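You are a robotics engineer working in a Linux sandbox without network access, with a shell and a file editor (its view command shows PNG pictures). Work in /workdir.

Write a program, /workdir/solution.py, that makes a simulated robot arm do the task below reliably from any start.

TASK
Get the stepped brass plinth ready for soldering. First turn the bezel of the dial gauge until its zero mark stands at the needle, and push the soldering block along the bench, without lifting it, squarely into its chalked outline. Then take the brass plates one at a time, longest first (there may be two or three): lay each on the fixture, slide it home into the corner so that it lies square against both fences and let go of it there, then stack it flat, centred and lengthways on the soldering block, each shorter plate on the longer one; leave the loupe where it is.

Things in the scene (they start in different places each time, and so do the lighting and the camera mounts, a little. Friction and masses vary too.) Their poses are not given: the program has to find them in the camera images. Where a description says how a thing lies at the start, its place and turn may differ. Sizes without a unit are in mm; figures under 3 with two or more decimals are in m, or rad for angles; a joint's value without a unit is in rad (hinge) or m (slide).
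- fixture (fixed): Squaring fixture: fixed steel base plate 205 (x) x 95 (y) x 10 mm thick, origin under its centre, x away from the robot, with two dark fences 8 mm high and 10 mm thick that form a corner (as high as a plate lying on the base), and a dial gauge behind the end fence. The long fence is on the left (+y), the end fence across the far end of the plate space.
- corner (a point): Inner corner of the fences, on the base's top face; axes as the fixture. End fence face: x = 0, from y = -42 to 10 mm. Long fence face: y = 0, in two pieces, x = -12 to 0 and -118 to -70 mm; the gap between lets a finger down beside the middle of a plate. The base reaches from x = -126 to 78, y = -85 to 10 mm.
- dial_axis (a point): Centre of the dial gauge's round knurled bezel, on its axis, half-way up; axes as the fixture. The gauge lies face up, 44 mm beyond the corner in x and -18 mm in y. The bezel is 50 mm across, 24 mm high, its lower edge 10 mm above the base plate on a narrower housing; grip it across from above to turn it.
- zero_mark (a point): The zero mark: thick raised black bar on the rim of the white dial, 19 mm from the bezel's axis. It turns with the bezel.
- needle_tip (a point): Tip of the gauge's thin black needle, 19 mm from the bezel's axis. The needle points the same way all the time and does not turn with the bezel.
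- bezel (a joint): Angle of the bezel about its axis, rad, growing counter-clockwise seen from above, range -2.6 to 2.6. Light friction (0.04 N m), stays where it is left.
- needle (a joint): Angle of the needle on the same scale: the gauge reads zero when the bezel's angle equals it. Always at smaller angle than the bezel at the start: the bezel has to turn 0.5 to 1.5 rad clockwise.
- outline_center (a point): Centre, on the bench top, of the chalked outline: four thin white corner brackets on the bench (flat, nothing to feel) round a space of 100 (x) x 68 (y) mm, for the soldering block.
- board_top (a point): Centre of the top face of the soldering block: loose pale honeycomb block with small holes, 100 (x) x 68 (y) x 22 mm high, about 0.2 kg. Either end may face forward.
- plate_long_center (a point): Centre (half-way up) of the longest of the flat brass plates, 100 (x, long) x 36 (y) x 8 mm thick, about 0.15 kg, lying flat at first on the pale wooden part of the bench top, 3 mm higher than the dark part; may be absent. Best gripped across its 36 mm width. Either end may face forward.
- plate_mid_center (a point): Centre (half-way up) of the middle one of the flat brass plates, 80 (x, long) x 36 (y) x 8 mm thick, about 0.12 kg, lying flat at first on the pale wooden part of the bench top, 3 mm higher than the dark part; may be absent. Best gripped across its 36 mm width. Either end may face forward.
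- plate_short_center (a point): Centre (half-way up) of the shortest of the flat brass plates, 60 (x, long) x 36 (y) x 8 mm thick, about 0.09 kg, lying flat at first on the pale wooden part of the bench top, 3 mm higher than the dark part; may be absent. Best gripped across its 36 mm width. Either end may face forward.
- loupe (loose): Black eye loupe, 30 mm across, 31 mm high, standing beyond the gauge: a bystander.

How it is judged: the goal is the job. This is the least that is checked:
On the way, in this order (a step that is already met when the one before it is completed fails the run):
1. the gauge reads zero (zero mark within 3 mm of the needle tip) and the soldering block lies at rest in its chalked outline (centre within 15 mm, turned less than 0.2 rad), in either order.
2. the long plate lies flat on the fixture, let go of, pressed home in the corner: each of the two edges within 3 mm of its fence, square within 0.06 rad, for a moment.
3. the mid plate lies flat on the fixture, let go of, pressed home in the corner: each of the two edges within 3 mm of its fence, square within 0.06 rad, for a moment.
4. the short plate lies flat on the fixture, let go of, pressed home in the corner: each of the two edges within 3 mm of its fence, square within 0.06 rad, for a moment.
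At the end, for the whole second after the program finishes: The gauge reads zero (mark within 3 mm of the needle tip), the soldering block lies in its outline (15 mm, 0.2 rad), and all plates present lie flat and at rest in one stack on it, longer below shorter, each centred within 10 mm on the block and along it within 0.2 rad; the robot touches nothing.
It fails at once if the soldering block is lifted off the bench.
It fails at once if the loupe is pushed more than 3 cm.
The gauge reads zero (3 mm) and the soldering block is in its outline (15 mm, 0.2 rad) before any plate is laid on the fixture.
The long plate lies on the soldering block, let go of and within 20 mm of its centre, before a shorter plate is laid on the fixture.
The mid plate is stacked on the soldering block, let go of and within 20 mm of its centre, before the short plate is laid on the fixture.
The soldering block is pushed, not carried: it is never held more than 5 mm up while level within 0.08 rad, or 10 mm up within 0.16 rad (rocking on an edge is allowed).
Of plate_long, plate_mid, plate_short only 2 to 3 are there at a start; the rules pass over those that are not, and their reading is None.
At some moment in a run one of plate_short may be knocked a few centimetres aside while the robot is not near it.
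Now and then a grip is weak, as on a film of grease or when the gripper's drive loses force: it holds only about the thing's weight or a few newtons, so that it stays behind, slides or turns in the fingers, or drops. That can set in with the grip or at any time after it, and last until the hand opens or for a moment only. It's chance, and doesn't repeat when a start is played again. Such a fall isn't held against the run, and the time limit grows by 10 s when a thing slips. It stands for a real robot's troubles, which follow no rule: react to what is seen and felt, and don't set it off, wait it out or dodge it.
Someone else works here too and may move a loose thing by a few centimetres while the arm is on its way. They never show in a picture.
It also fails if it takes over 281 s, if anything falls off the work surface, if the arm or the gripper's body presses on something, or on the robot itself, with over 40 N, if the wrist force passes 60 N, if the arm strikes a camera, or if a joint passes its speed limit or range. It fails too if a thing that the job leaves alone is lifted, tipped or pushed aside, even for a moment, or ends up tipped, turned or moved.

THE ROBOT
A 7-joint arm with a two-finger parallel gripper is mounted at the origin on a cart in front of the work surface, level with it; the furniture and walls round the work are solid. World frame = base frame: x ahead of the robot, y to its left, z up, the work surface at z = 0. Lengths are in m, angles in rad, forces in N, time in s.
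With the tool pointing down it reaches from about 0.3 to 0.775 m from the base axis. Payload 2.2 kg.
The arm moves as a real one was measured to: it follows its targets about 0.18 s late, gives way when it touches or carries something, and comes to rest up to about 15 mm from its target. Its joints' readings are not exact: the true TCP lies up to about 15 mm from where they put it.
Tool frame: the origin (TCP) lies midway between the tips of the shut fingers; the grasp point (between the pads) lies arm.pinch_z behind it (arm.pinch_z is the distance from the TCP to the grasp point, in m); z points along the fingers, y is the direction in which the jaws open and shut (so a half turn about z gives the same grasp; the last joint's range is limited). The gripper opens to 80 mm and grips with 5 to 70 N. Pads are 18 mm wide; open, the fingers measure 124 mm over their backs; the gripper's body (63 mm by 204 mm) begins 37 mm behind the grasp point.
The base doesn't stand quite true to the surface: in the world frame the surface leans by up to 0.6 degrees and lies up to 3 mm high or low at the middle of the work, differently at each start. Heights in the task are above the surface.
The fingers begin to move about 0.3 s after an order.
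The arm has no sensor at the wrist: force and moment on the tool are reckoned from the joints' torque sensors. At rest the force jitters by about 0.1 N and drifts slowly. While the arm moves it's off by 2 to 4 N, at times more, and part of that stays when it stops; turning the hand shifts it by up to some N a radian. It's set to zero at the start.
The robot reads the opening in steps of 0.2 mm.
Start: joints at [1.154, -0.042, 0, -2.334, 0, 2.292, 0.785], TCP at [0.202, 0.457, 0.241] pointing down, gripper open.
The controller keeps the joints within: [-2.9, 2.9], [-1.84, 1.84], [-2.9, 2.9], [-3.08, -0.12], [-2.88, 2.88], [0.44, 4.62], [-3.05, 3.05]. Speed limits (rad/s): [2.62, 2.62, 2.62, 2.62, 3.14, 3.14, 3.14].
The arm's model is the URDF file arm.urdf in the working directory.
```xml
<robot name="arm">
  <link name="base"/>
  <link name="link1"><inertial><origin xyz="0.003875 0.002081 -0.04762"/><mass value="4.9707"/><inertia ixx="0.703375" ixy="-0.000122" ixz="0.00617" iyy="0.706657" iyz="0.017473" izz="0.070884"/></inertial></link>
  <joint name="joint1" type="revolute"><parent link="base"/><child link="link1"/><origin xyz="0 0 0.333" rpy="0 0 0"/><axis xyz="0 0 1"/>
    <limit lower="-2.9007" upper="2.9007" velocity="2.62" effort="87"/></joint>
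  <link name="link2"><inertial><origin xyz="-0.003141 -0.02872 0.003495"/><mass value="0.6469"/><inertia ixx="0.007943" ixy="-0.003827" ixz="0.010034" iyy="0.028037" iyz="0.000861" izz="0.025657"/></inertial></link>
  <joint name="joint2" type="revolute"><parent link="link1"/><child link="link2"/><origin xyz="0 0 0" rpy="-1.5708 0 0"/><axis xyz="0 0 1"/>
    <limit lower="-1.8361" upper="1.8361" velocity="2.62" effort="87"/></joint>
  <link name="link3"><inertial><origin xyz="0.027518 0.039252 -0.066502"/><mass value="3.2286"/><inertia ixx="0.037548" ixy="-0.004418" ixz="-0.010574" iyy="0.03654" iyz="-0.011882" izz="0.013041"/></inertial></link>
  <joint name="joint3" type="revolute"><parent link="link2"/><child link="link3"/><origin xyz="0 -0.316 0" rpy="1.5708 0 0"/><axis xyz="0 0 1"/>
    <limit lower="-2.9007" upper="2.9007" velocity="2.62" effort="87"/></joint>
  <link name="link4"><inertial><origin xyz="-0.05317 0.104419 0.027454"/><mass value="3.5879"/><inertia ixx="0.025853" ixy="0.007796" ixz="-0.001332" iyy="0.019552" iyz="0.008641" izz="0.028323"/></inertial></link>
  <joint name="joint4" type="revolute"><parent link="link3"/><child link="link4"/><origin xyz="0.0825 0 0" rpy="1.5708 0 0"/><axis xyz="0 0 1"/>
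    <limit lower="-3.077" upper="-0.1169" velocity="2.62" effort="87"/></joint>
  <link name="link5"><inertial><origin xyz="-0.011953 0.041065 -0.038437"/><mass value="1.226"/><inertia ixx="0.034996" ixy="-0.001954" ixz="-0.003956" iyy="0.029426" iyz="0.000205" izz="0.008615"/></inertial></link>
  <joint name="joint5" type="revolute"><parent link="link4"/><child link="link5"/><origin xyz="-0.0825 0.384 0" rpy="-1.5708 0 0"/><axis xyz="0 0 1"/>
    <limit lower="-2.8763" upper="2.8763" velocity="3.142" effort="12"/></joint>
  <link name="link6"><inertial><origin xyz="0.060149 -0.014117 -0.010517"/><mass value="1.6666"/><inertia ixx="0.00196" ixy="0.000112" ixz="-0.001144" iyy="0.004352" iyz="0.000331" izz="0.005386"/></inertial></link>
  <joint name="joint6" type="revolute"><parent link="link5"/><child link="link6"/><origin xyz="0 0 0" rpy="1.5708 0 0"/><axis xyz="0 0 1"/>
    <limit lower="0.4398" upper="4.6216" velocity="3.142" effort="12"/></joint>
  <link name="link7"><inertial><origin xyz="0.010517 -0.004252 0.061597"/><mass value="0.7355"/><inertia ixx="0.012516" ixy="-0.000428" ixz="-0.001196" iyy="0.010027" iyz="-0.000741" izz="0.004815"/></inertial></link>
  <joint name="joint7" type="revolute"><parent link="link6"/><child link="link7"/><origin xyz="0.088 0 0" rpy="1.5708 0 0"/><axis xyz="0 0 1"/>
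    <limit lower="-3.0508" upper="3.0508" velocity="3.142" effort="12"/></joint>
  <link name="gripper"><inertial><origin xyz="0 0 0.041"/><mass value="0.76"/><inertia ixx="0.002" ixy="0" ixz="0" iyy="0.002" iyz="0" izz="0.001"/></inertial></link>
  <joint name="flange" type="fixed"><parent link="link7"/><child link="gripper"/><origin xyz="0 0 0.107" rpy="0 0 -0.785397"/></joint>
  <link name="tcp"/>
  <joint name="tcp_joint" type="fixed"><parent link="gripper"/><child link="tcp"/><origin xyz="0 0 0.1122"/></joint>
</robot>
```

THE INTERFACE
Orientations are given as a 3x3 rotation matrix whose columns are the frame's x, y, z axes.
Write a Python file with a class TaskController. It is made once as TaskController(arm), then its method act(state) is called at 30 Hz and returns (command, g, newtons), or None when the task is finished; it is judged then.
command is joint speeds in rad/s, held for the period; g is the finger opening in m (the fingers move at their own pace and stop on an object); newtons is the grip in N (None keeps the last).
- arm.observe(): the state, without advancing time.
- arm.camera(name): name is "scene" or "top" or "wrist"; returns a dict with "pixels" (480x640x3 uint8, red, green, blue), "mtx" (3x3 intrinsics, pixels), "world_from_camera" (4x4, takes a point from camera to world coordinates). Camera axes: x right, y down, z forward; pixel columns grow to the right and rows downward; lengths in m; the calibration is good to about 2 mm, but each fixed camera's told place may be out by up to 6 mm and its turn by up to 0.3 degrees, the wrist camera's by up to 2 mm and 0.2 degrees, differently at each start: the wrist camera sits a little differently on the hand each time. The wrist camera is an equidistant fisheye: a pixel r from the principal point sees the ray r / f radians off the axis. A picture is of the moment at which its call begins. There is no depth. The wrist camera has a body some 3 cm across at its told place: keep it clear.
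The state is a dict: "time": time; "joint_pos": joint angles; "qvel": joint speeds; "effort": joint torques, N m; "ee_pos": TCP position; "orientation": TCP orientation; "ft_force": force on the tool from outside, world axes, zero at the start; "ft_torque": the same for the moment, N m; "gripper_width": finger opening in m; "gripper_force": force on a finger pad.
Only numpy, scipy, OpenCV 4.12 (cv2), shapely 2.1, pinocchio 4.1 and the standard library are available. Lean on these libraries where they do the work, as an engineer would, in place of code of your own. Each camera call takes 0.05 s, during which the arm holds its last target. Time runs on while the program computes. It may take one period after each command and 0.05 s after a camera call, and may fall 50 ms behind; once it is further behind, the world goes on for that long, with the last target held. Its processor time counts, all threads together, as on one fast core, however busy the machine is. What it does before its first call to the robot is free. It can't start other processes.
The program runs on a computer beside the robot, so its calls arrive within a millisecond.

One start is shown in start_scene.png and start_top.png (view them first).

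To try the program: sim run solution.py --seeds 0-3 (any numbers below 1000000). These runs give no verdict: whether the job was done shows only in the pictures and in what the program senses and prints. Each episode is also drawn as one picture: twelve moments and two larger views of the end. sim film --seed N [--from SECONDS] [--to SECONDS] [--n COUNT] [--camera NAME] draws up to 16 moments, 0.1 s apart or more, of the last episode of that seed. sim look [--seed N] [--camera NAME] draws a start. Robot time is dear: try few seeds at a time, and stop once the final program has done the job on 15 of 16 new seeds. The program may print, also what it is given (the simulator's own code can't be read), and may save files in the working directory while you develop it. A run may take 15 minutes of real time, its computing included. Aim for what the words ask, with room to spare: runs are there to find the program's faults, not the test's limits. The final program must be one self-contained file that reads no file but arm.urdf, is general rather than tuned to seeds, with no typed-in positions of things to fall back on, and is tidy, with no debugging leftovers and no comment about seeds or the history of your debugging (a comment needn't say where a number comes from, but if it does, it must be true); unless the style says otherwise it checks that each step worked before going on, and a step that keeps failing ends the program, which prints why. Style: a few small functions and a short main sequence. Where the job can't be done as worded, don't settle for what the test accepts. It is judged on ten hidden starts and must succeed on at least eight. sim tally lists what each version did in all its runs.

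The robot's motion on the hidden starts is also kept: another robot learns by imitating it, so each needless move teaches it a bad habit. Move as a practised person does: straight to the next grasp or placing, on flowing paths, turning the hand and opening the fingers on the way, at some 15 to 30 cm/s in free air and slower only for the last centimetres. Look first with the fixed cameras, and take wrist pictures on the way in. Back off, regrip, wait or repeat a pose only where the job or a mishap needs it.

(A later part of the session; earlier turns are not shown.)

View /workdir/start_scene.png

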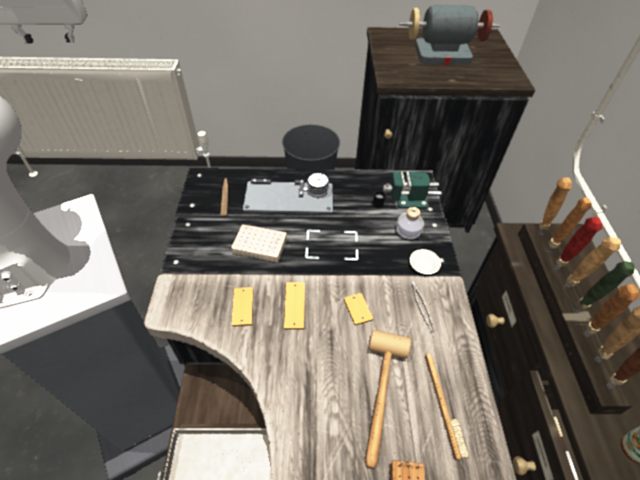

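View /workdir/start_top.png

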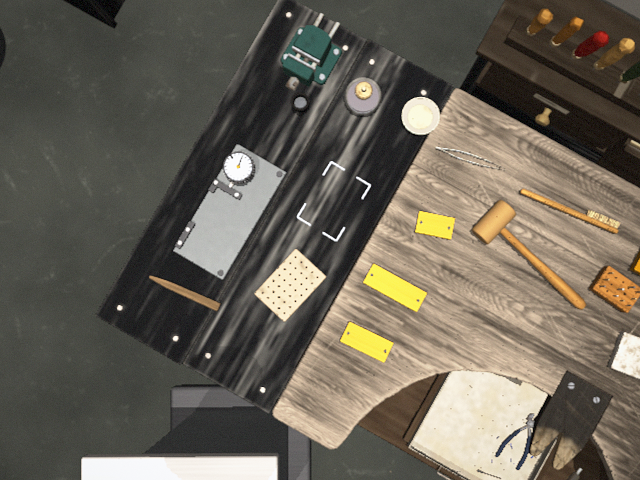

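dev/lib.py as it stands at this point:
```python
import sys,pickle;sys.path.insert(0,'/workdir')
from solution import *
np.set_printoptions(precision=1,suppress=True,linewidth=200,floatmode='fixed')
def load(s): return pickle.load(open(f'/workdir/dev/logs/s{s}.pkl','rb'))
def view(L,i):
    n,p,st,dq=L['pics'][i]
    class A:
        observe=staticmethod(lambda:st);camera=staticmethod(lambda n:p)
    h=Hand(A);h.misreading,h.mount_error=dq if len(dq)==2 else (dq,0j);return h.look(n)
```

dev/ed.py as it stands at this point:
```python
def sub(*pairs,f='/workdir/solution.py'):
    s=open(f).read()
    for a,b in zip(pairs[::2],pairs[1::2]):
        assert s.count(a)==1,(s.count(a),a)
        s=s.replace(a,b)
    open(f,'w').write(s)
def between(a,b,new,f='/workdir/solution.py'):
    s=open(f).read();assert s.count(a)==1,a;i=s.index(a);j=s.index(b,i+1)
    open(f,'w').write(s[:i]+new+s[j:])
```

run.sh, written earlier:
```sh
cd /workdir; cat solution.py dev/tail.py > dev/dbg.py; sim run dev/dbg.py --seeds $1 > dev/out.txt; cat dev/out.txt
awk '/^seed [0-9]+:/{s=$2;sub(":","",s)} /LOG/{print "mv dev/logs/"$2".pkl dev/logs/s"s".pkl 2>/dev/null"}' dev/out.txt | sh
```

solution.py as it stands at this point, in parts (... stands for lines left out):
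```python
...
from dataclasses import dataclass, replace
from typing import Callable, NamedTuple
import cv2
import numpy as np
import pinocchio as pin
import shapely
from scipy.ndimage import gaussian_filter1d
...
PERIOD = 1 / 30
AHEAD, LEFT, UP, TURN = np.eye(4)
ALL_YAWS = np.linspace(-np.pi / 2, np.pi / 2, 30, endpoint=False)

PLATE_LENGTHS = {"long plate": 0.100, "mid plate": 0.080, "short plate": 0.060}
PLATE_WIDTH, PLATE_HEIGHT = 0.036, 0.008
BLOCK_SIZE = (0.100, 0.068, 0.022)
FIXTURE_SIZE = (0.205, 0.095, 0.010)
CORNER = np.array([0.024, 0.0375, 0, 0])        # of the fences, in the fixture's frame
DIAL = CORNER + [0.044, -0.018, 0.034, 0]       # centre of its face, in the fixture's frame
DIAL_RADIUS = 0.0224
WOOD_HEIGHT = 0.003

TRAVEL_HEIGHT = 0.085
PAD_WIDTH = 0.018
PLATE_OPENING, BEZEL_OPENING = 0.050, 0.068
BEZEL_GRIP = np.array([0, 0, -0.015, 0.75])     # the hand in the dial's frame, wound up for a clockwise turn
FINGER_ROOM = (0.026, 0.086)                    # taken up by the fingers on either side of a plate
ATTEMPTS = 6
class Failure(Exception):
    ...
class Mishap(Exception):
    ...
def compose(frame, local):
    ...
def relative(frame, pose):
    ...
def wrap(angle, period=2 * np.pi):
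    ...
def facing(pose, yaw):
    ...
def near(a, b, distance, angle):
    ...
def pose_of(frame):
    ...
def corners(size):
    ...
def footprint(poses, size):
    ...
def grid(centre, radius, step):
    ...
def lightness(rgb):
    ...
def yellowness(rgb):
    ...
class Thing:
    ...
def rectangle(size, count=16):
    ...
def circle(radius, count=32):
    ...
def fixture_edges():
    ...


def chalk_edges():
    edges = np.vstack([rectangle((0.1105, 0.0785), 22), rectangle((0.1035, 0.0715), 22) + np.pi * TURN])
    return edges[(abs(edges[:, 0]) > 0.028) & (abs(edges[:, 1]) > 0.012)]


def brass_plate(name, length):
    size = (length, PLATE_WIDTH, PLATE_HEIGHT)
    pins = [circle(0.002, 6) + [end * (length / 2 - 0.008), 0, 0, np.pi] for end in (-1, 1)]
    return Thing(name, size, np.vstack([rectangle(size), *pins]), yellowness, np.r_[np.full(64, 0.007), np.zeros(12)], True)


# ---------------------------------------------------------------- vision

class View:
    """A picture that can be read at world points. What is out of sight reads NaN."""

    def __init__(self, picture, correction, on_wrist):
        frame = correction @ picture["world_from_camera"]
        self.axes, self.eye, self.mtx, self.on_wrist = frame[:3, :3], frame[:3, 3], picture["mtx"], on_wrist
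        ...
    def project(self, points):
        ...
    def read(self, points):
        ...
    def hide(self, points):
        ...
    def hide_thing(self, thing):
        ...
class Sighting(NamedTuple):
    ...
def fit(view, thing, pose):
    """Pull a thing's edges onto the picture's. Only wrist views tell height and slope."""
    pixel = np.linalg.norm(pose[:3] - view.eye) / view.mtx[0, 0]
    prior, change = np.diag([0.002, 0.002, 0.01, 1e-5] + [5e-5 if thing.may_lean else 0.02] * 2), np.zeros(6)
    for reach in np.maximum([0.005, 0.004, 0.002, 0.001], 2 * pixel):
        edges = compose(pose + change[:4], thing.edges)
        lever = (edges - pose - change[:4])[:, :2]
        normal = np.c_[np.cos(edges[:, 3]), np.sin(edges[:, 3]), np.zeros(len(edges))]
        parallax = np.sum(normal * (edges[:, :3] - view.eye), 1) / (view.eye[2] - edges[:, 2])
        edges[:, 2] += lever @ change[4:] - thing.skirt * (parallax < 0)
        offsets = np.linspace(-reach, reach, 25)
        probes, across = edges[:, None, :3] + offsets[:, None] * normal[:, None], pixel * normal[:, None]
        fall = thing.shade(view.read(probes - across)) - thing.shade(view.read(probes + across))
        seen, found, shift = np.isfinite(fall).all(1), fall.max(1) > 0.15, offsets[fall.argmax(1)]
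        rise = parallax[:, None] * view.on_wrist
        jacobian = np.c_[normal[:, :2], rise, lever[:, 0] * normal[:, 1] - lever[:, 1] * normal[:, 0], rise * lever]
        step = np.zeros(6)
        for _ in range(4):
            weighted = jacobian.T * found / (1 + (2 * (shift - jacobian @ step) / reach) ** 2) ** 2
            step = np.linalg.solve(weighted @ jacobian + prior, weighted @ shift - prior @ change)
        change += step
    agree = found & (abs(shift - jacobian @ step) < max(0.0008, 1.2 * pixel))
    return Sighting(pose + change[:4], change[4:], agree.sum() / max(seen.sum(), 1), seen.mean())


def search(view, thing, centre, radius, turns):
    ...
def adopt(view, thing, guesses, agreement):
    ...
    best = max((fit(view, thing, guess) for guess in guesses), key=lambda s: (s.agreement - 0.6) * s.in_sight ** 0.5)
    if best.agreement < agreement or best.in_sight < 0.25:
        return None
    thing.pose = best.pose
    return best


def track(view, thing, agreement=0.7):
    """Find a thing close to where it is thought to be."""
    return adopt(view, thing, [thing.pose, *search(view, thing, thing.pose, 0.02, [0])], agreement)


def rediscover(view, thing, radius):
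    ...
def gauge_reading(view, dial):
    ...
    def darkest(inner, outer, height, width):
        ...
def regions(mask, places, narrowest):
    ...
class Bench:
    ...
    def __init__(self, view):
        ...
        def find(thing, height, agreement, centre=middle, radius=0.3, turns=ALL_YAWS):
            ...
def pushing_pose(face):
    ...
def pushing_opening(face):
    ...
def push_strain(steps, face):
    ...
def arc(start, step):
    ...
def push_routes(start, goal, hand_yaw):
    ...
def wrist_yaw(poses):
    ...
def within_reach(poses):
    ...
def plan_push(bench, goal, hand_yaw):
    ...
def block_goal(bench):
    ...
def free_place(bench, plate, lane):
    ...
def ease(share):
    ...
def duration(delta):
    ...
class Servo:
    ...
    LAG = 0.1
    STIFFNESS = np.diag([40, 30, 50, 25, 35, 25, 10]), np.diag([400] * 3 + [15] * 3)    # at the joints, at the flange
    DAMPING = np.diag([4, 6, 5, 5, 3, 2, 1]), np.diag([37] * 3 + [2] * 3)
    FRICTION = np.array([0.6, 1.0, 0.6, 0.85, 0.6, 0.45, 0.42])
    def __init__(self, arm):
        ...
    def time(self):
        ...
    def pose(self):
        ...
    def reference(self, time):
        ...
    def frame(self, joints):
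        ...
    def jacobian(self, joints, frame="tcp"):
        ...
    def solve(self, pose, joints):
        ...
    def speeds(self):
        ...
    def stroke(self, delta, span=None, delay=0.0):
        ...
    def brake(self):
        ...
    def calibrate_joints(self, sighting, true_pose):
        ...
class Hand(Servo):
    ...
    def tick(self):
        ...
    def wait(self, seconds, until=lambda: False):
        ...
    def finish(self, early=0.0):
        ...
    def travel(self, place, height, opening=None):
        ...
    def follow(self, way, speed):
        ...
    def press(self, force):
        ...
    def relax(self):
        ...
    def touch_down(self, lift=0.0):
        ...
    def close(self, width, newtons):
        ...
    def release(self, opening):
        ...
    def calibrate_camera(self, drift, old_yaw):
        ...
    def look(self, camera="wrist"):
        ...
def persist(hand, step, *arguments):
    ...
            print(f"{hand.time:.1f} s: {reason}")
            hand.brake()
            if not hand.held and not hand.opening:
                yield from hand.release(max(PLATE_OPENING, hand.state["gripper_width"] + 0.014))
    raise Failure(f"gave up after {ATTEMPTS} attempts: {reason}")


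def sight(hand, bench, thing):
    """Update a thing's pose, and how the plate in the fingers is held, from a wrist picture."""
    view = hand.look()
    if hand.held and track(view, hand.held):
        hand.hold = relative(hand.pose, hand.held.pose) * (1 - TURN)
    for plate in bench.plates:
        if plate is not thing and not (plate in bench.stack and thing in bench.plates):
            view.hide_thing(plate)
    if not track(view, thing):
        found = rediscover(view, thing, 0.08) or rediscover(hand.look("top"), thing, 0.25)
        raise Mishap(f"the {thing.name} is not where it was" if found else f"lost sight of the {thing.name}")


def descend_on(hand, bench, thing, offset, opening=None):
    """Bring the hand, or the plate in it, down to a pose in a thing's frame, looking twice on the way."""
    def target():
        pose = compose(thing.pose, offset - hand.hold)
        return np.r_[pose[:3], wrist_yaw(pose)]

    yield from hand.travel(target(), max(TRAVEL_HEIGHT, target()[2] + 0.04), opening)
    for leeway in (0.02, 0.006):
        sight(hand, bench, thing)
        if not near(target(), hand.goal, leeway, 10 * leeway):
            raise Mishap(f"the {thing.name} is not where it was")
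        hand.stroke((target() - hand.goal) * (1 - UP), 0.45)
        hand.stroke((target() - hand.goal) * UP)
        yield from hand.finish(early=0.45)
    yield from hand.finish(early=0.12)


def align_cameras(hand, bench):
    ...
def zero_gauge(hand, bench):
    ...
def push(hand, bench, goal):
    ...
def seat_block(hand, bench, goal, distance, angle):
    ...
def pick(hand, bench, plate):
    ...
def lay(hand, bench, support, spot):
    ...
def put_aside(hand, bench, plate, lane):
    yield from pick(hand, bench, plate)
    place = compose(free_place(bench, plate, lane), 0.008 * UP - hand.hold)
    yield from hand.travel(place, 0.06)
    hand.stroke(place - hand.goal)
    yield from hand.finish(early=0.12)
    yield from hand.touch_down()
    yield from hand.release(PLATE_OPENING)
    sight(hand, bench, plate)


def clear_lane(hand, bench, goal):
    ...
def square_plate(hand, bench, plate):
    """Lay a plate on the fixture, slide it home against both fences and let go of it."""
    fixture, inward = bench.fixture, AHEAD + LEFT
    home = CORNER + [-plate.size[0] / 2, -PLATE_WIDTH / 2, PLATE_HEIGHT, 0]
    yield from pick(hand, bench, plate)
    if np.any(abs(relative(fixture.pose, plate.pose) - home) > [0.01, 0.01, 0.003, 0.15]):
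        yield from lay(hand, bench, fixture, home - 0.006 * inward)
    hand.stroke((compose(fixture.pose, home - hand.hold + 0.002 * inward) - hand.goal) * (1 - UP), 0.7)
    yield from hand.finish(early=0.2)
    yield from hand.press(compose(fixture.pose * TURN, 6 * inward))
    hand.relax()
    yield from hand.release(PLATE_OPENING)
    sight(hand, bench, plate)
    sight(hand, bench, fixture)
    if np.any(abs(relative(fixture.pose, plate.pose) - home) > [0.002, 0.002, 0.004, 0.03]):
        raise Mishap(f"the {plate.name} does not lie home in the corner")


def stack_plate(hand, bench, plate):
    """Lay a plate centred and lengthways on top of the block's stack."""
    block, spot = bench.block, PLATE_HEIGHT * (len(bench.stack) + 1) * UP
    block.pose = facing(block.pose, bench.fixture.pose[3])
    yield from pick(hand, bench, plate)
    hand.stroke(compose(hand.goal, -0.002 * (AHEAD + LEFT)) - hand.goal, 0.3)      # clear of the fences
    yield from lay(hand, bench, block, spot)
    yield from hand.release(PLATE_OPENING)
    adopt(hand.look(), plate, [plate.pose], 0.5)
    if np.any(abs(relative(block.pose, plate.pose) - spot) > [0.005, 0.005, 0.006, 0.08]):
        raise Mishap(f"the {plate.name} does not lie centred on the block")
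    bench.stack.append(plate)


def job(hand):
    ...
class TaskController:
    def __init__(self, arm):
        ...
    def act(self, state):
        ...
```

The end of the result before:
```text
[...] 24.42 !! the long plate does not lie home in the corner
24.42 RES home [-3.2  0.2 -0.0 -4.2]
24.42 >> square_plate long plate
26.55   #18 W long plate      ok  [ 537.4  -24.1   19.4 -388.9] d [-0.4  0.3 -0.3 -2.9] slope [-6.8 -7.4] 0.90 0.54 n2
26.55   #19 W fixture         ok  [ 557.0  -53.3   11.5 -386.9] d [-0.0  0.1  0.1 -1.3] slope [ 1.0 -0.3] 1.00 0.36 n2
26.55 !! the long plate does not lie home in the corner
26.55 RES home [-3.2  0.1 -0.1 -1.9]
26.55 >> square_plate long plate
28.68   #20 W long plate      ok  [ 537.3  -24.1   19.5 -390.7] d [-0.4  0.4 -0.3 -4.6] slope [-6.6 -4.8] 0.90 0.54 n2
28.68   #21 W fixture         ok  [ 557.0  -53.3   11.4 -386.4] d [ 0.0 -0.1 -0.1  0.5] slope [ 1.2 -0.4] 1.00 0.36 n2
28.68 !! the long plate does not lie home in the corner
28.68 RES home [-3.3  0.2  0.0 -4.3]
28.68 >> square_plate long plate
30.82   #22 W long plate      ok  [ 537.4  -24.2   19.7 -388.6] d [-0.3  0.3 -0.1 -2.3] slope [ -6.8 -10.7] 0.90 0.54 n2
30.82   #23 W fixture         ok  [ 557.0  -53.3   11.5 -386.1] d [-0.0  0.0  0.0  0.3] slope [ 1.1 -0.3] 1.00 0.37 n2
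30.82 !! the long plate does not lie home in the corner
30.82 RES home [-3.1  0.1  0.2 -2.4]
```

```bash
cd /workdir; python3 -c "
import sys;sys.path.insert(0,'dev')
from lib import *
L=load(1);I=[]
for i,j in ((11,11),(12,13)):
    f=[e[6][0] for e in L['ev'] if e[1]=='see' and e[2]==j and e[4]=='fixture'][0]
    v=view(L,i);im=np.nan_to_num(v.read(compose(f,grid(CORNER+.008*UP,.045,.0001))),nan=0).astype('u1')[::-1,:,::-1].copy()
    for x in(450,550):im[::6,x]=(0,255,0)
    im[450,::6]=im[810,::6]=(0,255,0);I.append(im)
cv2.imwrite('m.png',np.hstack(I))";  python3 dev/show.py 1 t 14.3 20.2 2
```

View /workdir/m.png

```text
14.38 [ 422.2 -357.2   48.4  978.5] err [-1.2  0.8  0.0 -0.9] F [-0.5  0.8 -0.9] w 49.9 f 0.0 o 50
14.45 [ 422.2 -357.1   38.0  978.6] err [-1.1  0.8  1.0 -0.8] F [ 0.1  1.2 -0.7] w 49.9 f 0.0 o 50
14.52 [ 422.9 -357.3   28.5  979.2] err [-0.9  0.1  1.9 -0.1] F [ 0.3  0.7 -0.1] w 49.9 f 0.0 o 50
14.58 [ 423.5 -357.1   19.9  980.1] err [-0.5 -0.2  1.5  0.9] F [ 1.0 -0.2 -0.2] w 49.9 f 0.0 o 50
14.65 [ 423.2 -356.3   13.1  980.8] err [-0.1  0.4  0.1  1.7] F [ 0.6  0.5 -0.3] w 49.9 f 0.0 o 50
14.72 [ 422.9 -356.1    9.2  980.9] err [-0.1  0.8 -0.4  1.8] F [ 0.4 -0.1 -0.3] w 49.9 f 0.0 o 50
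14.78 [ 423.2 -356.3    8.3  980.9] err [-0.2  0.5 -1.0  1.8] F [ 0.3 -0.1  0.1] w 49.9 f 0.0 o 50
14.85 [ 423.3 -356.3    8.4  980.9] err [-0.2  0.4  0.0  1.8] F [0.7 0.2 0.7] w 49.9 f 0.0 o 50
14.92 [ 423.1 -356.2    8.0  980.9] err [-0.1  0.6  0.6  1.8] F [0.6 0.7 0.9] w 49.9 f 0.0 o 50
14.98 [ 423.1 -356.2    7.3  980.9] err [-0.1  0.7  0.8  1.8] F [0.1 0.1 0.7] w 49.9 f 0.0 o 50
15.05 [ 423.3 -356.4    7.0  980.9] err [-0.2  0.3  1.4  1.8] F [0.2 2.1 2.6] w 49.9 f 1.1 o 0
15.12 [ 423.3 -356.4    7.0  980.9] err [-0.2  0.3  1.9  1.8] F [0.0 2.8 4.7] w 49.9 f 2.2 o 0
15.18 [ 423.4 -356.4    7.0  980.9] err [-0.2  0.3  1.7  1.8] F [-0.1  1.7  1.8] w 49.9 f 0.8 o 0
15.25 [ 423.4 -356.5    7.2  980.9] err [-0.2  0.2  0.6  1.8] F [-0.1  0.2 -0.0] w 49.9 f 0.0 o 0
15.32 [ 423.5 -356.5    7.3  980.9] err [-0.2  0.1 -1.7  1.8] F [-0.1  0.2 -0.0] w 49.9 f 0.0 o 0
15.38 [ 423.5 -356.5    7.3  980.9] err [-0.2  0.1 -1.7  1.8] F [-0.2  0.1  0.0] w 46.6 f 0.0 o 0
15.45 [ 423.5 -356.6    7.4  980.9] err [-0.2  0.0 -1.5  1.8] F [-0.2  0.0 -0.2] w 40.8 f 0.0 o 0
15.52 [ 423.7 -356.7    7.9  980.9] err [-0.2 -0.2 -1.0  1.8] F [-0.2  0.6 -1.5] w 35.6 f 40.0 o 0
15.58 [ 423.8 -356.8    8.0  980.9] err [-0.2 -0.2 -1.0  1.8] F [-0.5  0.3 -2.1] w 35.5 f 40.0 o 0
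15.65 [ 423.8 -356.8    8.1  980.9] err [-0.3 -0.3 -0.9  1.8] F [-0.4  0.3 -2.6] w 35.5 f 40.0 o 0
15.72 [ 424.2 -357.2    9.5  980.9] err [-0.3 -0.9 -0.6  1.8] F [-0.2  0.5 -2.9] w 35.5 f 40.0 o 0
15.78 [ 424.7 -357.5   13.3  980.9] err [-0.4 -1.5 -0.3  1.8] F [ 0.1  0.8 -3.9] w 35.5 f 40.0 o 0
15.85 [ 424.9 -357.7   19.7  980.9] err [-0.4 -1.7 -0.2  1.8] F [-0.2  0.8 -3.1] w 35.5 f 40.0 o 0
15.92 [ 424.8 -357.6   28.6  980.9] err [-0.4 -1.6 -0.3  1.8] F [ 0.5  0.9 -3.1] w 35.5 f 40.0 o 0
15.98 [ 424.7 -357.5   39.4  980.6] err [-0.4 -1.5 -0.3  1.6] F [-0.7  0.4 -2.4] w 35.5 f 40.0 o 0
16.05 [ 424.8 -357.0   51.0  977.2] err [-0.4 -1.3 -0.3  0.2] F [-0.3  0.5 -1.5] w 35.5 f 40.0 o 0
16.12 [ 425.3 -355.2   62.2  970.0] err [-0.2 -1.2 -0.2 -0.7] F [-0.5 -0.8 -1.8] w 35.5 f 40.0 o 0
16.18 [ 426.3 -351.8   71.9  957.5] err [ 0.1 -1.1 -0.0 -0.5] F [-1.0  1.0 -0.7] w 35.5 f 40.0 o 0
16.25 [ 427.9 -346.7   79.1  936.6] err [ 0.3 -0.9  0.1 -0.9] F [-0.9  0.6 -0.7] w 35.5 f 40.0 o 0
16.32 [ 430.1 -339.5   83.4  906.6] err [ 0.3 -0.7  0.2 -1.6] F [-0.6 -0.2 -0.4] w 35.5 f 40.0 o 0
16.38 [ 432.8 -330.2   85.0  868.2] err [ 0.2 -0.4  0.0 -1.6] F [-2.0 -0.4 -1.2] w 35.5 f 40.0 o 0
16.45 [ 436.2 -318.6   85.2  820.8] err [ 0.1 -0.1  0.2 -1.3] F [-0.6 -0.0 -1.9] w 35.5 f 40.0 o 0
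16.52 [ 440.9 -305.1   85.2  764.2] err [ 0.1 -0.3  0.2 -1.4] F [-1.4  0.8 -0.7] w 35.5 f 40.0 o 0
16.58 [ 446.4 -289.7   85.2  699.6] err [ 0.3 -0.6  0.2 -1.3] F [-1.3 -0.4 -1.1] w 35.5 f 40.0 o 0
16.65 [ 452.1 -272.2   85.1  628.2] err [ 0.4 -0.5  0.1 -0.8] F [-1.9  0.1 -1.4] w 35.5 f 40.0 o 0
16.72 [ 458.1 -253.3   84.9  550.5] err [ 0.4 -0.3 -0.1 -0.4] F [-2.2  0.4 -1.5] w 35.5 f 40.0 o 0
16.78 [ 464.8 -233.4   84.9  468.0] err [ 0.5 -0.3 -0.1 -0.2] F [-2.5 -1.1 -1.5] w 35.5 f 40.0 o 0
16.85 [ 471.8 -212.8   85.0  382.4] err [ 0.6 -0.5 -0.0  0.2] F [-0.8  1.0 -1.6] w 35.5 f 40.0 o 0
16.92 [ 478.6 -191.8   85.0  295.1] err [ 0.5 -0.5 -0.0  0.6] F [-2.5  0.2 -1.3] w 35.5 f 40.0 o 0
16.98 [ 485.4 -170.8   85.0  207.7] err [ 0.3 -0.4 -0.0  0.7] F [-3.2 -0.4 -0.7] w 35.5 f 40.0 o 0
17.05 [ 492.0 -150.1   84.9  122.2] err [ 0.2 -0.4 -0.1  1.2] F [-2.0  0.8 -1.2] w 35.5 f 40.0 o 0
17.12 [ 498.1 -130.0   85.1   39.9] err [-0.3 -0.3  0.1  1.6] F [-2.7  0.6 -1.5] w 35.5 f 40.0 o 0
17.18 [ 503.9 -111.2   85.3  -37.8] err [-0.6 -0.2  0.3  1.7] F [-3.4  1.5 -2.0] w 35.5 f 40.0 o 0
17.25 [ 509.6  -93.8   85.4 -109.5] err [-0.6 -0.2  0.4  2.0] F [-3.0 -0.1 -1.2] w 35.5 f 40.0 o 0
17.32 [ 514.7  -78.2   85.3 -173.6] err [-0.6 -0.2  0.3  2.4] F [-2.4  0.8 -2.5] w 35.5 f 40.0 o 0
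17.38 [ 519.0  -64.6   85.1 -229.9] err [-0.8 -0.2  0.1  2.4] F [-3.3  0.2 -2.1] w 35.5 f 40.0 o 0
17.45 [ 522.8  -53.1   85.0 -277.5] err [-0.8 -0.2  0.0  2.4] F [-3.7  0.9 -1.4] w 35.5 f 40.0 o 0
17.52 [ 525.9  -43.9   85.0 -315.8] err [-0.7 -0.2  0.0  2.4] F [-3.2 -0.3 -1.6] w 35.5 f 40.0 o 0
17.63 [ 529.3  -32.8   85.1 -360.3] err [-0.9 -0.1  0.1  3.0] F [-4.1  0.7 -1.8] w 35.5 f 40.0 o 0
17.70 [ 530.4  -29.7   84.9 -373.7] err [-0.9 -0.4  0.6  4.0] F [-4.1  0.5 -1.4] w 35.5 f 40.0 o 0
17.77 [ 530.9  -28.3   82.5 -383.8] err [-1.0 -0.5  1.0  1.6] F [-4.4  0.8  0.2] w 35.5 f 40.0 o 0
17.83 [ 531.1  -28.1   76.8 -388.1] err [-1.0 -0.5  0.9  0.5] F [-3.8  0.9  0.9] w 35.5 f 40.0 o 0
17.95 [ 531.7  -28.1   60.5 -388.3] err [-0.9  0.4  0.2  0.5] F [-4.1 -0.6 -1.4] w 35.5 f 40.0 o 0
18.02 [ 531.6  -28.1   50.0 -388.2] err [-1.1  0.7  0.4  0.5] F [-4.3 -0.5 -1.6] w 35.5 f 40.0 o 0
18.08 [ 531.8  -28.1   40.4 -388.3] err [-0.9  0.8  1.4  0.5] F [-4.0 -0.3 -1.5] w 35.5 f 40.0 o 0
18.15 [ 532.2  -28.2   31.4 -388.3] err [-0.4  1.0  1.6  0.3] F [-2.8 -0.6 -0.8] w 35.5 f 40.0 o 0
18.22 [ 532.0  -28.2   23.4 -388.4] err [-0.5  1.0  0.8  0.2] F [-3.6 -1.7 -1.4] w 35.5 f 40.0 o 0
18.28 [ 531.3  -28.3   17.8 -388.7] err [-1.0  0.7 -0.5 -0.1] F [-3.3 -0.2 -2.0] w 35.5 f 40.0 o 0
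18.35 [ 531.1  -28.4   15.3 -388.9] err [-1.0  0.6 -0.7 -0.5] F [-3.7 -0.7 -1.4] w 35.5 f 40.0 o 0
18.42 [ 531.4  -28.6   14.8 -389.2] err [-0.7  0.6 -0.8 -0.7] F [-4.0 -0.7 -0.7] w 35.5 f 40.0 o 0
18.48 [ 531.4  -28.6   14.4 -389.2] err [-0.7  0.6  0.2 -0.8] F [-4.0 -0.9 -0.8] w 35.5 f 40.0 o 0
18.55 [ 531.3  -28.6   13.9 -389.3] err [-0.8  0.5  0.7 -0.8] F [-4.1 -0.9 -0.7] w 35.5 f 40.0 o 0
18.62 [ 531.4  -28.6   13.4 -389.3] err [-0.7  0.6  1.1 -0.8] F [-8.8 -2.0  9.0] w 35.5 f 40.0 o 0
18.68 [ 531.5  -28.6   13.4 -389.3] err [-0.6  0.6  1.6 -0.8] F [-5.6 -1.1  2.8] w 35.5 f 40.0 o 0
18.75 [ 531.5  -28.6   13.4 -389.3] err [-0.6  0.6  2.1 -0.8] F [-5.9 -1.4  2.8] w 35.5 f 40.0 o 0
18.82 [ 531.9  -28.7   13.6 -389.3] err [-0.5  0.5  1.7 -0.8] F [-3.9 -0.7 -1.1] w 35.5 f 40.0 o 0
18.88 [ 532.6  -28.7   13.9 -389.3] err [-0.3  0.2  1.0 -0.8] F [-3.8 -1.2 -0.7] w 35.5 f 40.0 o 0
18.95 [ 534.0  -28.8   13.8 -389.2] err [ 0.0 -0.3 -0.1 -0.7] F [-3.4 -1.6 -0.8] w 35.5 f 40.0 o 0
19.02 [ 535.2  -28.7   13.5 -389.0] err [-0.1 -1.0 -0.4 -0.5] F [-4.1 -1.9 -1.0] w 35.5 f 40.0 o 0
19.08 [ 536.9  -28.3   13.9 -388.5] err [-0.1 -1.4 -0.0 -0.0] F [-3.4 -1.9 -1.3] w 35.5 f 40.0 o 0
19.15 [ 538.3  -27.4   13.9 -389.1] err [-0.5 -1.4 -0.0 -0.6] F [-4.9 -1.7 -1.5] w 35.5 f 40.0 o 0
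19.22 [ 538.5  -26.8   13.4 -390.0] err [-1.6 -1.9 -0.5 -1.5] F [-5.8 -3.2  1.2] w 35.5 f 40.0 o 0
19.28 [ 538.7  -26.7   13.6 -390.0] err [-2.2 -2.5 -0.3 -1.5] F [-8.3 -4.5  0.4] w 35.5 f 40.0 o 0
19.35 [ 538.9  -26.6   13.6 -389.7] err [-2.6 -2.7 -0.3 -1.2] F [-10.2  -6.3   1.2] w 35.5 f 40.0 o 0
19.42 [ 539.0  -26.3   13.7 -389.4] err [-2.5 -2.4 -0.2 -0.9] F [-11.6  -7.4   0.7] w 35.5 f 40.0 o 0
19.48 [ 539.4  -25.7   13.7 -389.7] err [-2.4 -1.8 -0.2 -1.2] F [-12.6  -8.5   0.6] w 35.5 f 40.0 o 0
19.55 [ 539.6  -25.3   13.7 -389.8] err [-2.4 -1.3 -0.2 -1.3] F [-13.6 -10.4   1.7] w 35.5 f 40.0 o 0
19.62 [ 539.6  -25.3   13.7 -389.8] err [-2.4 -1.3 -0.2 -1.3] F [-13.6 -10.4   1.6] w 35.5 f 40.0 o 0
19.68 [ 539.6  -25.3   13.7 -389.9] err [-2.4 -1.3 -0.2 -1.4] F [-13.7 -10.5   1.6] w 35.5 f 40.0 o 50
19.75 [ 539.6  -25.3   13.7 -389.8] err [-2.4 -1.3 -0.2 -1.3] F [-13.6 -10.5   1.7] w 35.5 f 40.0 o 50
19.82 [ 539.2  -25.4   13.4 -390.0] err [-2.7 -1.5 -0.5 -1.6] F [-9.4 -5.6  5.8] w 35.5 f 40.0 o 50
19.88 [ 539.0  -25.4   13.4 -390.1] err [-2.3 -1.3 -0.5 -1.6] F [-6.2 -4.6  5.0] w 35.5 f 40.0 o 50
19.95 [ 539.0  -25.4   13.4 -390.1] err [-1.4 -0.8 -0.4 -1.6] F [-4.6 -3.9  3.0] w 35.5 f 40.0 o 50
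20.02 [ 539.1  -25.4   13.4 -390.1] err [-0.4 -0.3 -0.3 -1.6] F [-3.1 -1.7 -0.2] w 36.7 f 0.0 o 50
20.08 [ 539.4  -25.3   13.5 -389.9] err [-0.2 -0.1 -0.3 -1.4] F [-3.4 -1.8  0.2] w 41.8 f 0.0 o 50
20.15 [ 539.5  -25.3   13.5 -389.9] err [-0.1 -0.1 -0.2 -1.4] F [-3.5 -1.7 -0.1] w 47.4 f 0.0 o 0
```

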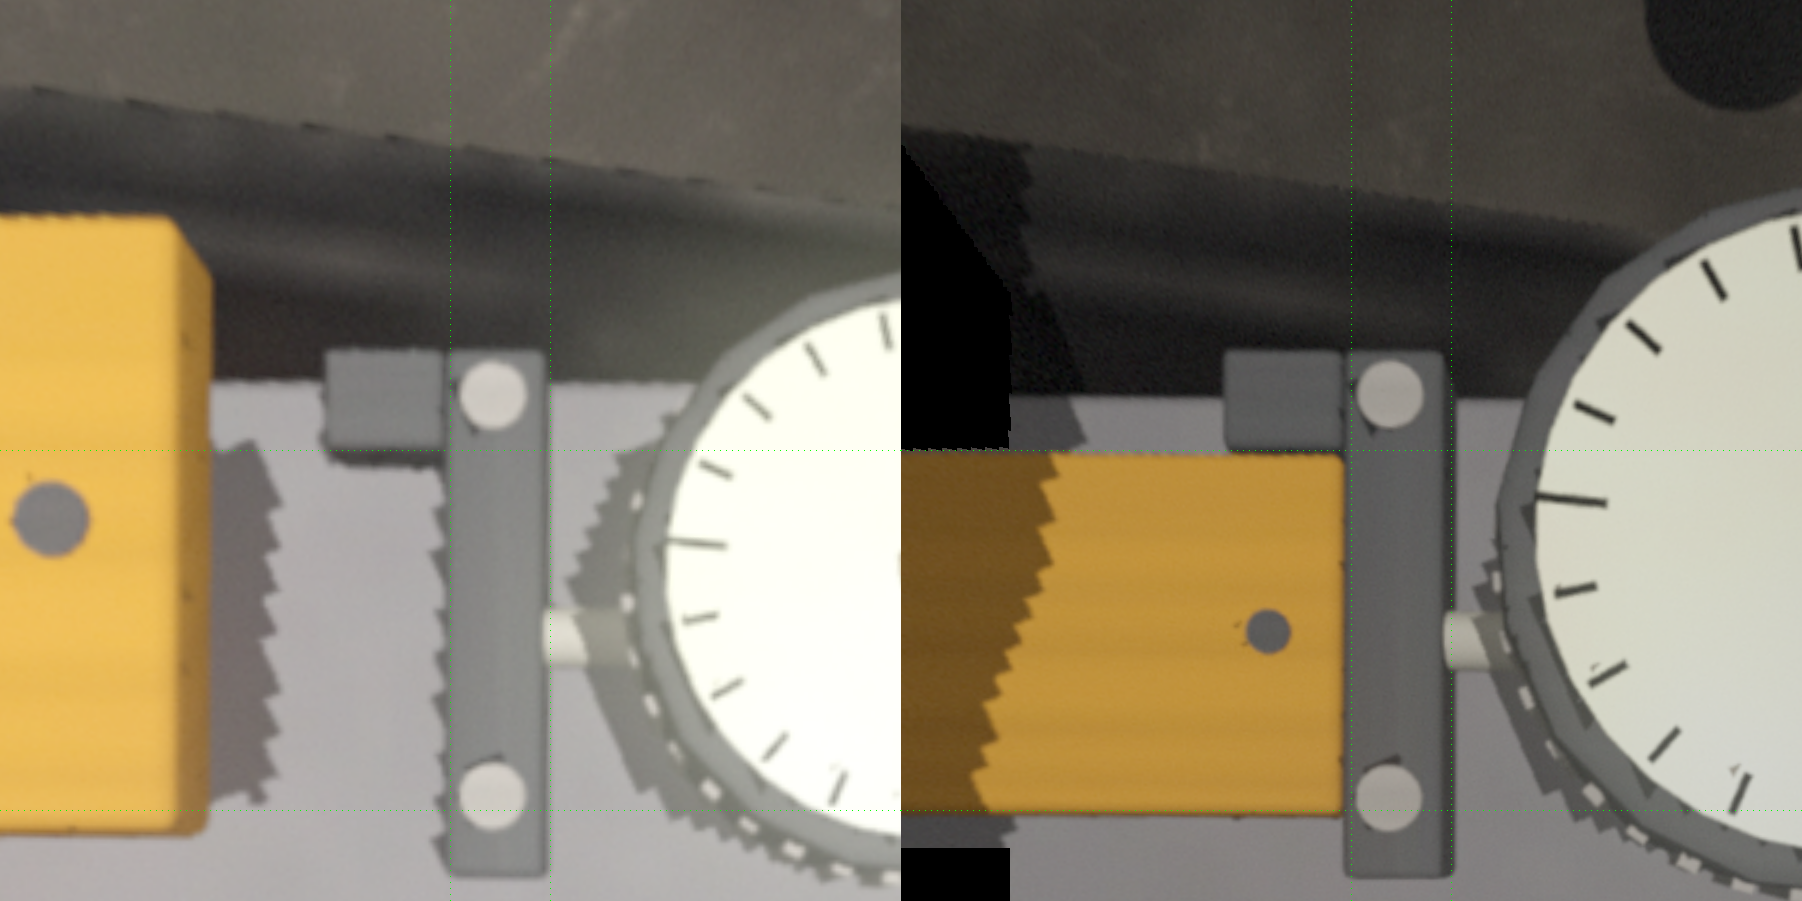

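```bash
cd /workdir/dev && python3 - <<'E'
from ed import *
between('def brass_plate(','# -------','''def brass_plate(name, length):
    """The foot of an end that faces the camera is no guide, as a fence or the plate below may hide it."""
    size = (length, PLATE_WIDTH, PLATE_HEIGHT)
    pins = [circle(0.0022, 8) + [end * (length / 2 - 0.008), 0, 0, np.pi] for end in (-1, 1)]
    skirt = np.repeat([np.nan, 0.007, np.nan, 0.007, 0], 16)
    return Thing(name, size, np.vstack([rectangle(size, 16), *pins]), yellowness, skirt, may_lean=True)


''')
sub('        edges[:, 2] += lever @ change[4:] - thing.skirt * (parallax < 0)\n','        skirt = np.where((parallax < 0) & view.on_wrist, thing.skirt, 0)\n        edges[:, 2] += lever @ change[4:] - np.nan_to_num(skirt)\n',
'        seen, found, shift =','        fall[np.isnan(skirt)] = np.nan\n        seen, found, shift =',
'[0.024, 0.0375, 0, 0])       ','[0.0236, 0.0375, 0, 0])      ',
'    sight(hand, bench, plate)\n    sight(hand, bench, fixture)\n','    sight(hand, bench, plate, fixture)\n',
'    adopt(hand.look(), plate, [plate.pose], 0.5)\n','    sight(hand, bench, plate)\n',
'def track(view, thing, agreement=0.7):','def track(view, thing):','0.02, [0])], agreement)','0.02, [0])], 0.65)')
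between('def sight(','def descend_on','''def sight(hand, bench, *things):
    """Update the poses of things, and how the plate in the fingers is held, from a wrist picture."""
    view = hand.look()
    if hand.held and track(view, hand.held):
        hand.hold = relative(hand.pose, hand.held.pose) * (1 - TURN)
    for thing in things:
        for plate in bench.plates:
            if plate is not thing and not (plate in bench.stack and thing in bench.plates):
                view.hide_thing(plate)
        if not track(view, thing):
            found = rediscover(view, thing, 0.08) or rediscover(hand.look("top"), thing, 0.25)
            raise Mishap(f"the {thing.name} is not where it was" if found else f"lost sight of the {thing.name}")


''')
E
cd ..; sh dev/run.sh 1; python3 dev/show.py 1 ev 12 99
```

```text
seed 1: ran (49.18 s, 0.64 s of it while the program computed)
  peaks (forces smoothed over 0.04 s; joint_speed as a share of its limit): {'wrist_N': 14.1, 'joint_speed': 0.63}
  printed:
    22.4 s: the soldering block is not where it was
    LOG bd5222cc
seed 1 drawn, picture: /workdir/pics/film_5_1.png
1 run
== seed 1
12.03   #7 W soldering block ok  [ 564.5 -249.3   24.5 -633.8] d [2.0 0.6 2.0 4.0] slope [ 0.4 -0.5] 1.00 0.59 n2
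12.03 RES block [ 1.2  1.7 24.5  4.0]
12.03 >> square_plate long plate
13.91   #8 W long plate      ok  [ 423.8 -355.8   12.8  984.3] d [2.8 2.9 1.8 1.9] slope [ -3.2 -27.7] 0.89 0.78 n2
14.29   #9 W long plate      ok  [ 423.8 -355.5   13.5  982.9] d [ 0.0  0.3  0.7 -1.4] slope [  1.7 -25.1] 0.89 0.80 n2
17.44   #10 W long plate      NO  [ 525.0  -46.9   90.6 -299.8] d [0.3 0.5 1.0 1.1] slope [  6.3 -16.2] 1.00 0.24 n2
17.44   #10 W fixture         ok  [ 556.9  -52.7   11.1 -386.1] d [-0.2 -1.0  1.1  3.1] slope [-0.1 -0.6] 0.98 0.51 n2
17.79   #11 W long plate      NO  [ 531.4  -27.0   79.0 -386.2] d [0.4 0.5 1.6 0.3] slope [-7.4 -1.0] 1.00 0.24 n2
17.79   #11 W fixture         ok  [ 556.6  -52.9   11.0 -388.5] d [-0.4 -0.1 -0.1 -2.4] slope [-0.3 -0.6] 0.96 0.52 n2
20.14   #12 W long plate      ok  [ 539.1  -24.8   20.4 -389.9] d [-0.4  0.4  0.7  0.2] slope [ -6.3 -15.2] 1.00 0.35 n2
20.14   #12 W fixture         ok  [ 556.4  -52.5   12.8 -388.6] d [-0.2  0.4  1.8 -0.1] slope [ 0.7 -0.2] 0.84 0.38 n2
20.14 RES home [-0.1 -0.4 -0.4 -1.3]
20.14 >> stack_plate long plate
22.16   #13 W long plate      NO  [ 560.9 -220.7   90.6 -600.3] d [0.5 0.4 0.1 2.7] slope [-2.0 -6.0] 1.00 0.24 n2
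22.16   #13 W soldering block ok  [ 566.3 -250.5   24.1 -624.8] d [ 1.8 -1.2 -0.4  9.0] slope [-1.0  0.3] 0.82 0.71 n2
22.44   #14 W long plate      NO  [ 564.6 -247.7   85.8 -623.1] d [0.4 0.4 0.4 6.3] slope [-8.1  1.6] 1.00 0.24 n2
22.44   #14 W soldering block ok  [ 572.2 -254.0   22.5 -637.2] d [  5.9  -3.5  -1.6 -12.4] slope [-0.1 -0.0] 0.81 0.54 n2
22.44 !! the soldering block is not where it was
22.44 RES stack [-10.0   0.0  63.0   7.8]
22.44 >> stack_plate long plate
22.96   #15 W long plate      NO  [ 566.1 -251.6   80.4 -617.1] d [0.5 0.3 0.4 5.6] slope [-3.7  0.6] 1.00 0.24 n2
22.96   #15 W soldering block ok  [ 572.7 -254.5   22.6 -635.7] d [ 0.5 -0.4  0.1  1.5] slope [-0.1 -0.0] 0.80 0.51 n2
23.27   #16 W long plate      NO  [ 571.5 -254.0   83.5 -629.6] d [0.5 0.4 0.4 3.4] slope [-5.9  0.5] 1.00 0.24 n2
23.27   #16 W soldering block ok  [ 573.2 -254.8   22.2 -635.5] d [ 0.6 -0.4 -0.4  0.2] slope [-0.1 -0.0] 0.79 0.49 n2
24.32   #17 W long plate      ok  [ 573.1 -254.4   31.8 -633.5] d [ 0.6  0.6 -0.7  0.0] slope [ -7.9 -29.8] 1.00 0.34 n2
24.32 RES stack [-0.3  0.3  9.6  2.0]
24.32 >> square_plate mid plate
26.11   #18 W mid plate       ok  [ 334.2 -297.7   12.4  901.5] d [1.1 3.3 1.4 8.7] slope [ -7.9 -30.3] 0.91 0.80 n2
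26.49   #19 W mid plate       ok  [ 334.3 -297.2   13.6  898.4] d [ 0.1  0.5  1.3 -3.2] slope [ -3.3 -22.2] 0.89 0.80 n2
29.68   #20 W mid plate       NO  [ 527.7  -47.2   90.4 -304.3] d [0.4 0.4 1.6 0.6] slope [  6.1 -18.3] 1.00 0.24 n2
29.68   #20 W fixture         ok  [ 556.9  -52.7   11.1 -386.0] d [ 0.5 -0.2 -1.7  2.6] slope [ 0.2 -0.9] 0.98 0.55 n2
30.02   #21 W mid plate       NO  [ 540.8  -30.7   78.5 -387.3] d [ 0.5  0.4  1.9 -1.2] slope [-0.9 -6.9] 1.00 0.24 n2
30.02   #21 W fixture         ok  [ 556.7  -52.8   10.9 -388.7] d [-0.3 -0.0 -0.2 -2.6] slope [-0.4 -0.8] 0.98 0.56 n2
32.38   #22 W mid plate       ok  [ 548.5  -28.5   20.1 -393.4] d [-0.3  0.3  0.9 -2.6] slope [  4.6 -11.2] 1.00 0.38 n2
32.38   #22 W fixture         ok  [ 556.4  -52.3   12.8 -390.0] d [-0.3  0.5  1.9 -1.3] slope [ 0.1 -0.3] 0.83 0.41 n2
32.38 RES home [ 0.0 -0.5 -0.7 -3.4]
32.38 >> stack_plate mid plate
34.39   #23 W mid plate       NO  [ 569.6 -224.6   90.3 -605.4] d [ 0.5  0.7  0.1 -2.0] slope [-2.0 -0.5] 0.67 0.23 n2
34.39   #23 W soldering block ok  [ 570.9 -253.7   23.1 -624.6] d [-2.3  1.1  0.9 10.9] slope [-0.0 -0.1] 0.78 0.51 n2
34.64   #24 W mid plate       NO  [ 573.5 -255.9   93.5 -636.0] d [ 1.5 -4.0  5.8 -5.4] slope [34.5 -5.0] 0.65 0.21 n2
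34.64   #24 W soldering block ok  [ 573.2 -254.7   22.7 -635.3] d [  2.2  -1.0  -0.4 -10.7] slope [-0.1 -0.0] 0.93 0.38 n2
35.79   #25 W mid plate       ok  [ 573.1 -254.9   41.0 -631.1] d [0.6 0.0 0.9 1.3] slope [-21.5 -36.3] 1.00 0.36 n2
35.79 RES stack [ 0.0 -0.3 18.2  4.2]
35.79 >> square_plate short plate
37.38   #26 W short plate     ok  [  523.5  -393.2    13.6 -1935.9] d [ 4.0 -2.3  2.6  3.2] slope [ 4.9 17.3] 0.91 0.80 n2
37.76   #27 W short plate     ok  [  523.8  -392.9    13.1 -1935.2] d [ 0.2  0.4 -0.5  0.7] slope [ 4.6 16.2] 0.91 0.80 n2
40.98   #28 W short plate     NO  [ 548.7  -53.7   91.4 -466.3] d [0.3 0.4 1.8 7.6] slope [4.5 0.3] 1.00 0.20 n2
40.98   #28 W fixture         ok  [ 557.0  -52.5   10.5 -381.3] d [ 0.6 -0.2 -2.4  8.7] slope [-0.2 -0.3] 0.87 0.79 n2
41.33   #29 W short plate     NO  [ 549.6  -34.8   79.5 -380.7] d [0.3 0.5 1.8 4.3] slope [ 1.6 -3.0] 1.00 0.20 n2
41.33   #29 W fixture         ok  [ 556.5  -52.5   10.6 -386.7] d [-0.5  0.0  0.2 -5.5] slope [-0.7 -0.8] 0.90 0.67 n2
43.67   #30 W short plate     ok  [ 557.9  -32.0   20.1 -386.4] d [-0.5  0.4  0.9  1.3] slope [  0.2 -17.4] 0.97 0.38 n2
43.67   #30 W fixture         ok  [ 556.2  -52.2   12.6 -387.7] d [-0.3  0.3  2.0 -1.0] slope [ 0.2 -0.1] 0.88 0.48 n2
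43.67 RES home [ 0.3 -0.2 -0.5  1.3]
43.67 >> stack_plate short plate
45.69   #31 W short plate     NO  [ 569.8 -229.5   91.0 -510.4] d [-0.7 -1.5  0.5 95.1] slope [ -7.9 -15.6] 0.65 0.21 n2
45.69   #31 W soldering block ok  [ 571.3 -253.9   23.0 -627.3] d [-1.9  0.8  0.2  8.0] slope [-0.0 -0.1] 0.76 0.53 n2
45.91   #32 W short plate     NO  [ 574.3 -256.0   96.2 -641.7] d [  1.9  -4.7   6.6 -10.9] slope [35.1 -4.1] 0.60 0.19 n2
45.91   #32 W soldering block ok  [ 573.3 -254.7   22.4 -633.8] d [ 1.9 -0.9 -0.6 -6.6] slope [-0.1  0.0] 0.94 0.42 n2
47.02   #33 W short plate     ok  [ 573.7 -255.8   50.4 -629.2] d [ 1.0 -1.0  2.3  1.0] slope [-28.1 -32.2] 1.00 0.36 n2
47.02 RES stack [ 1.0 -0.6 28.0  4.6]
```

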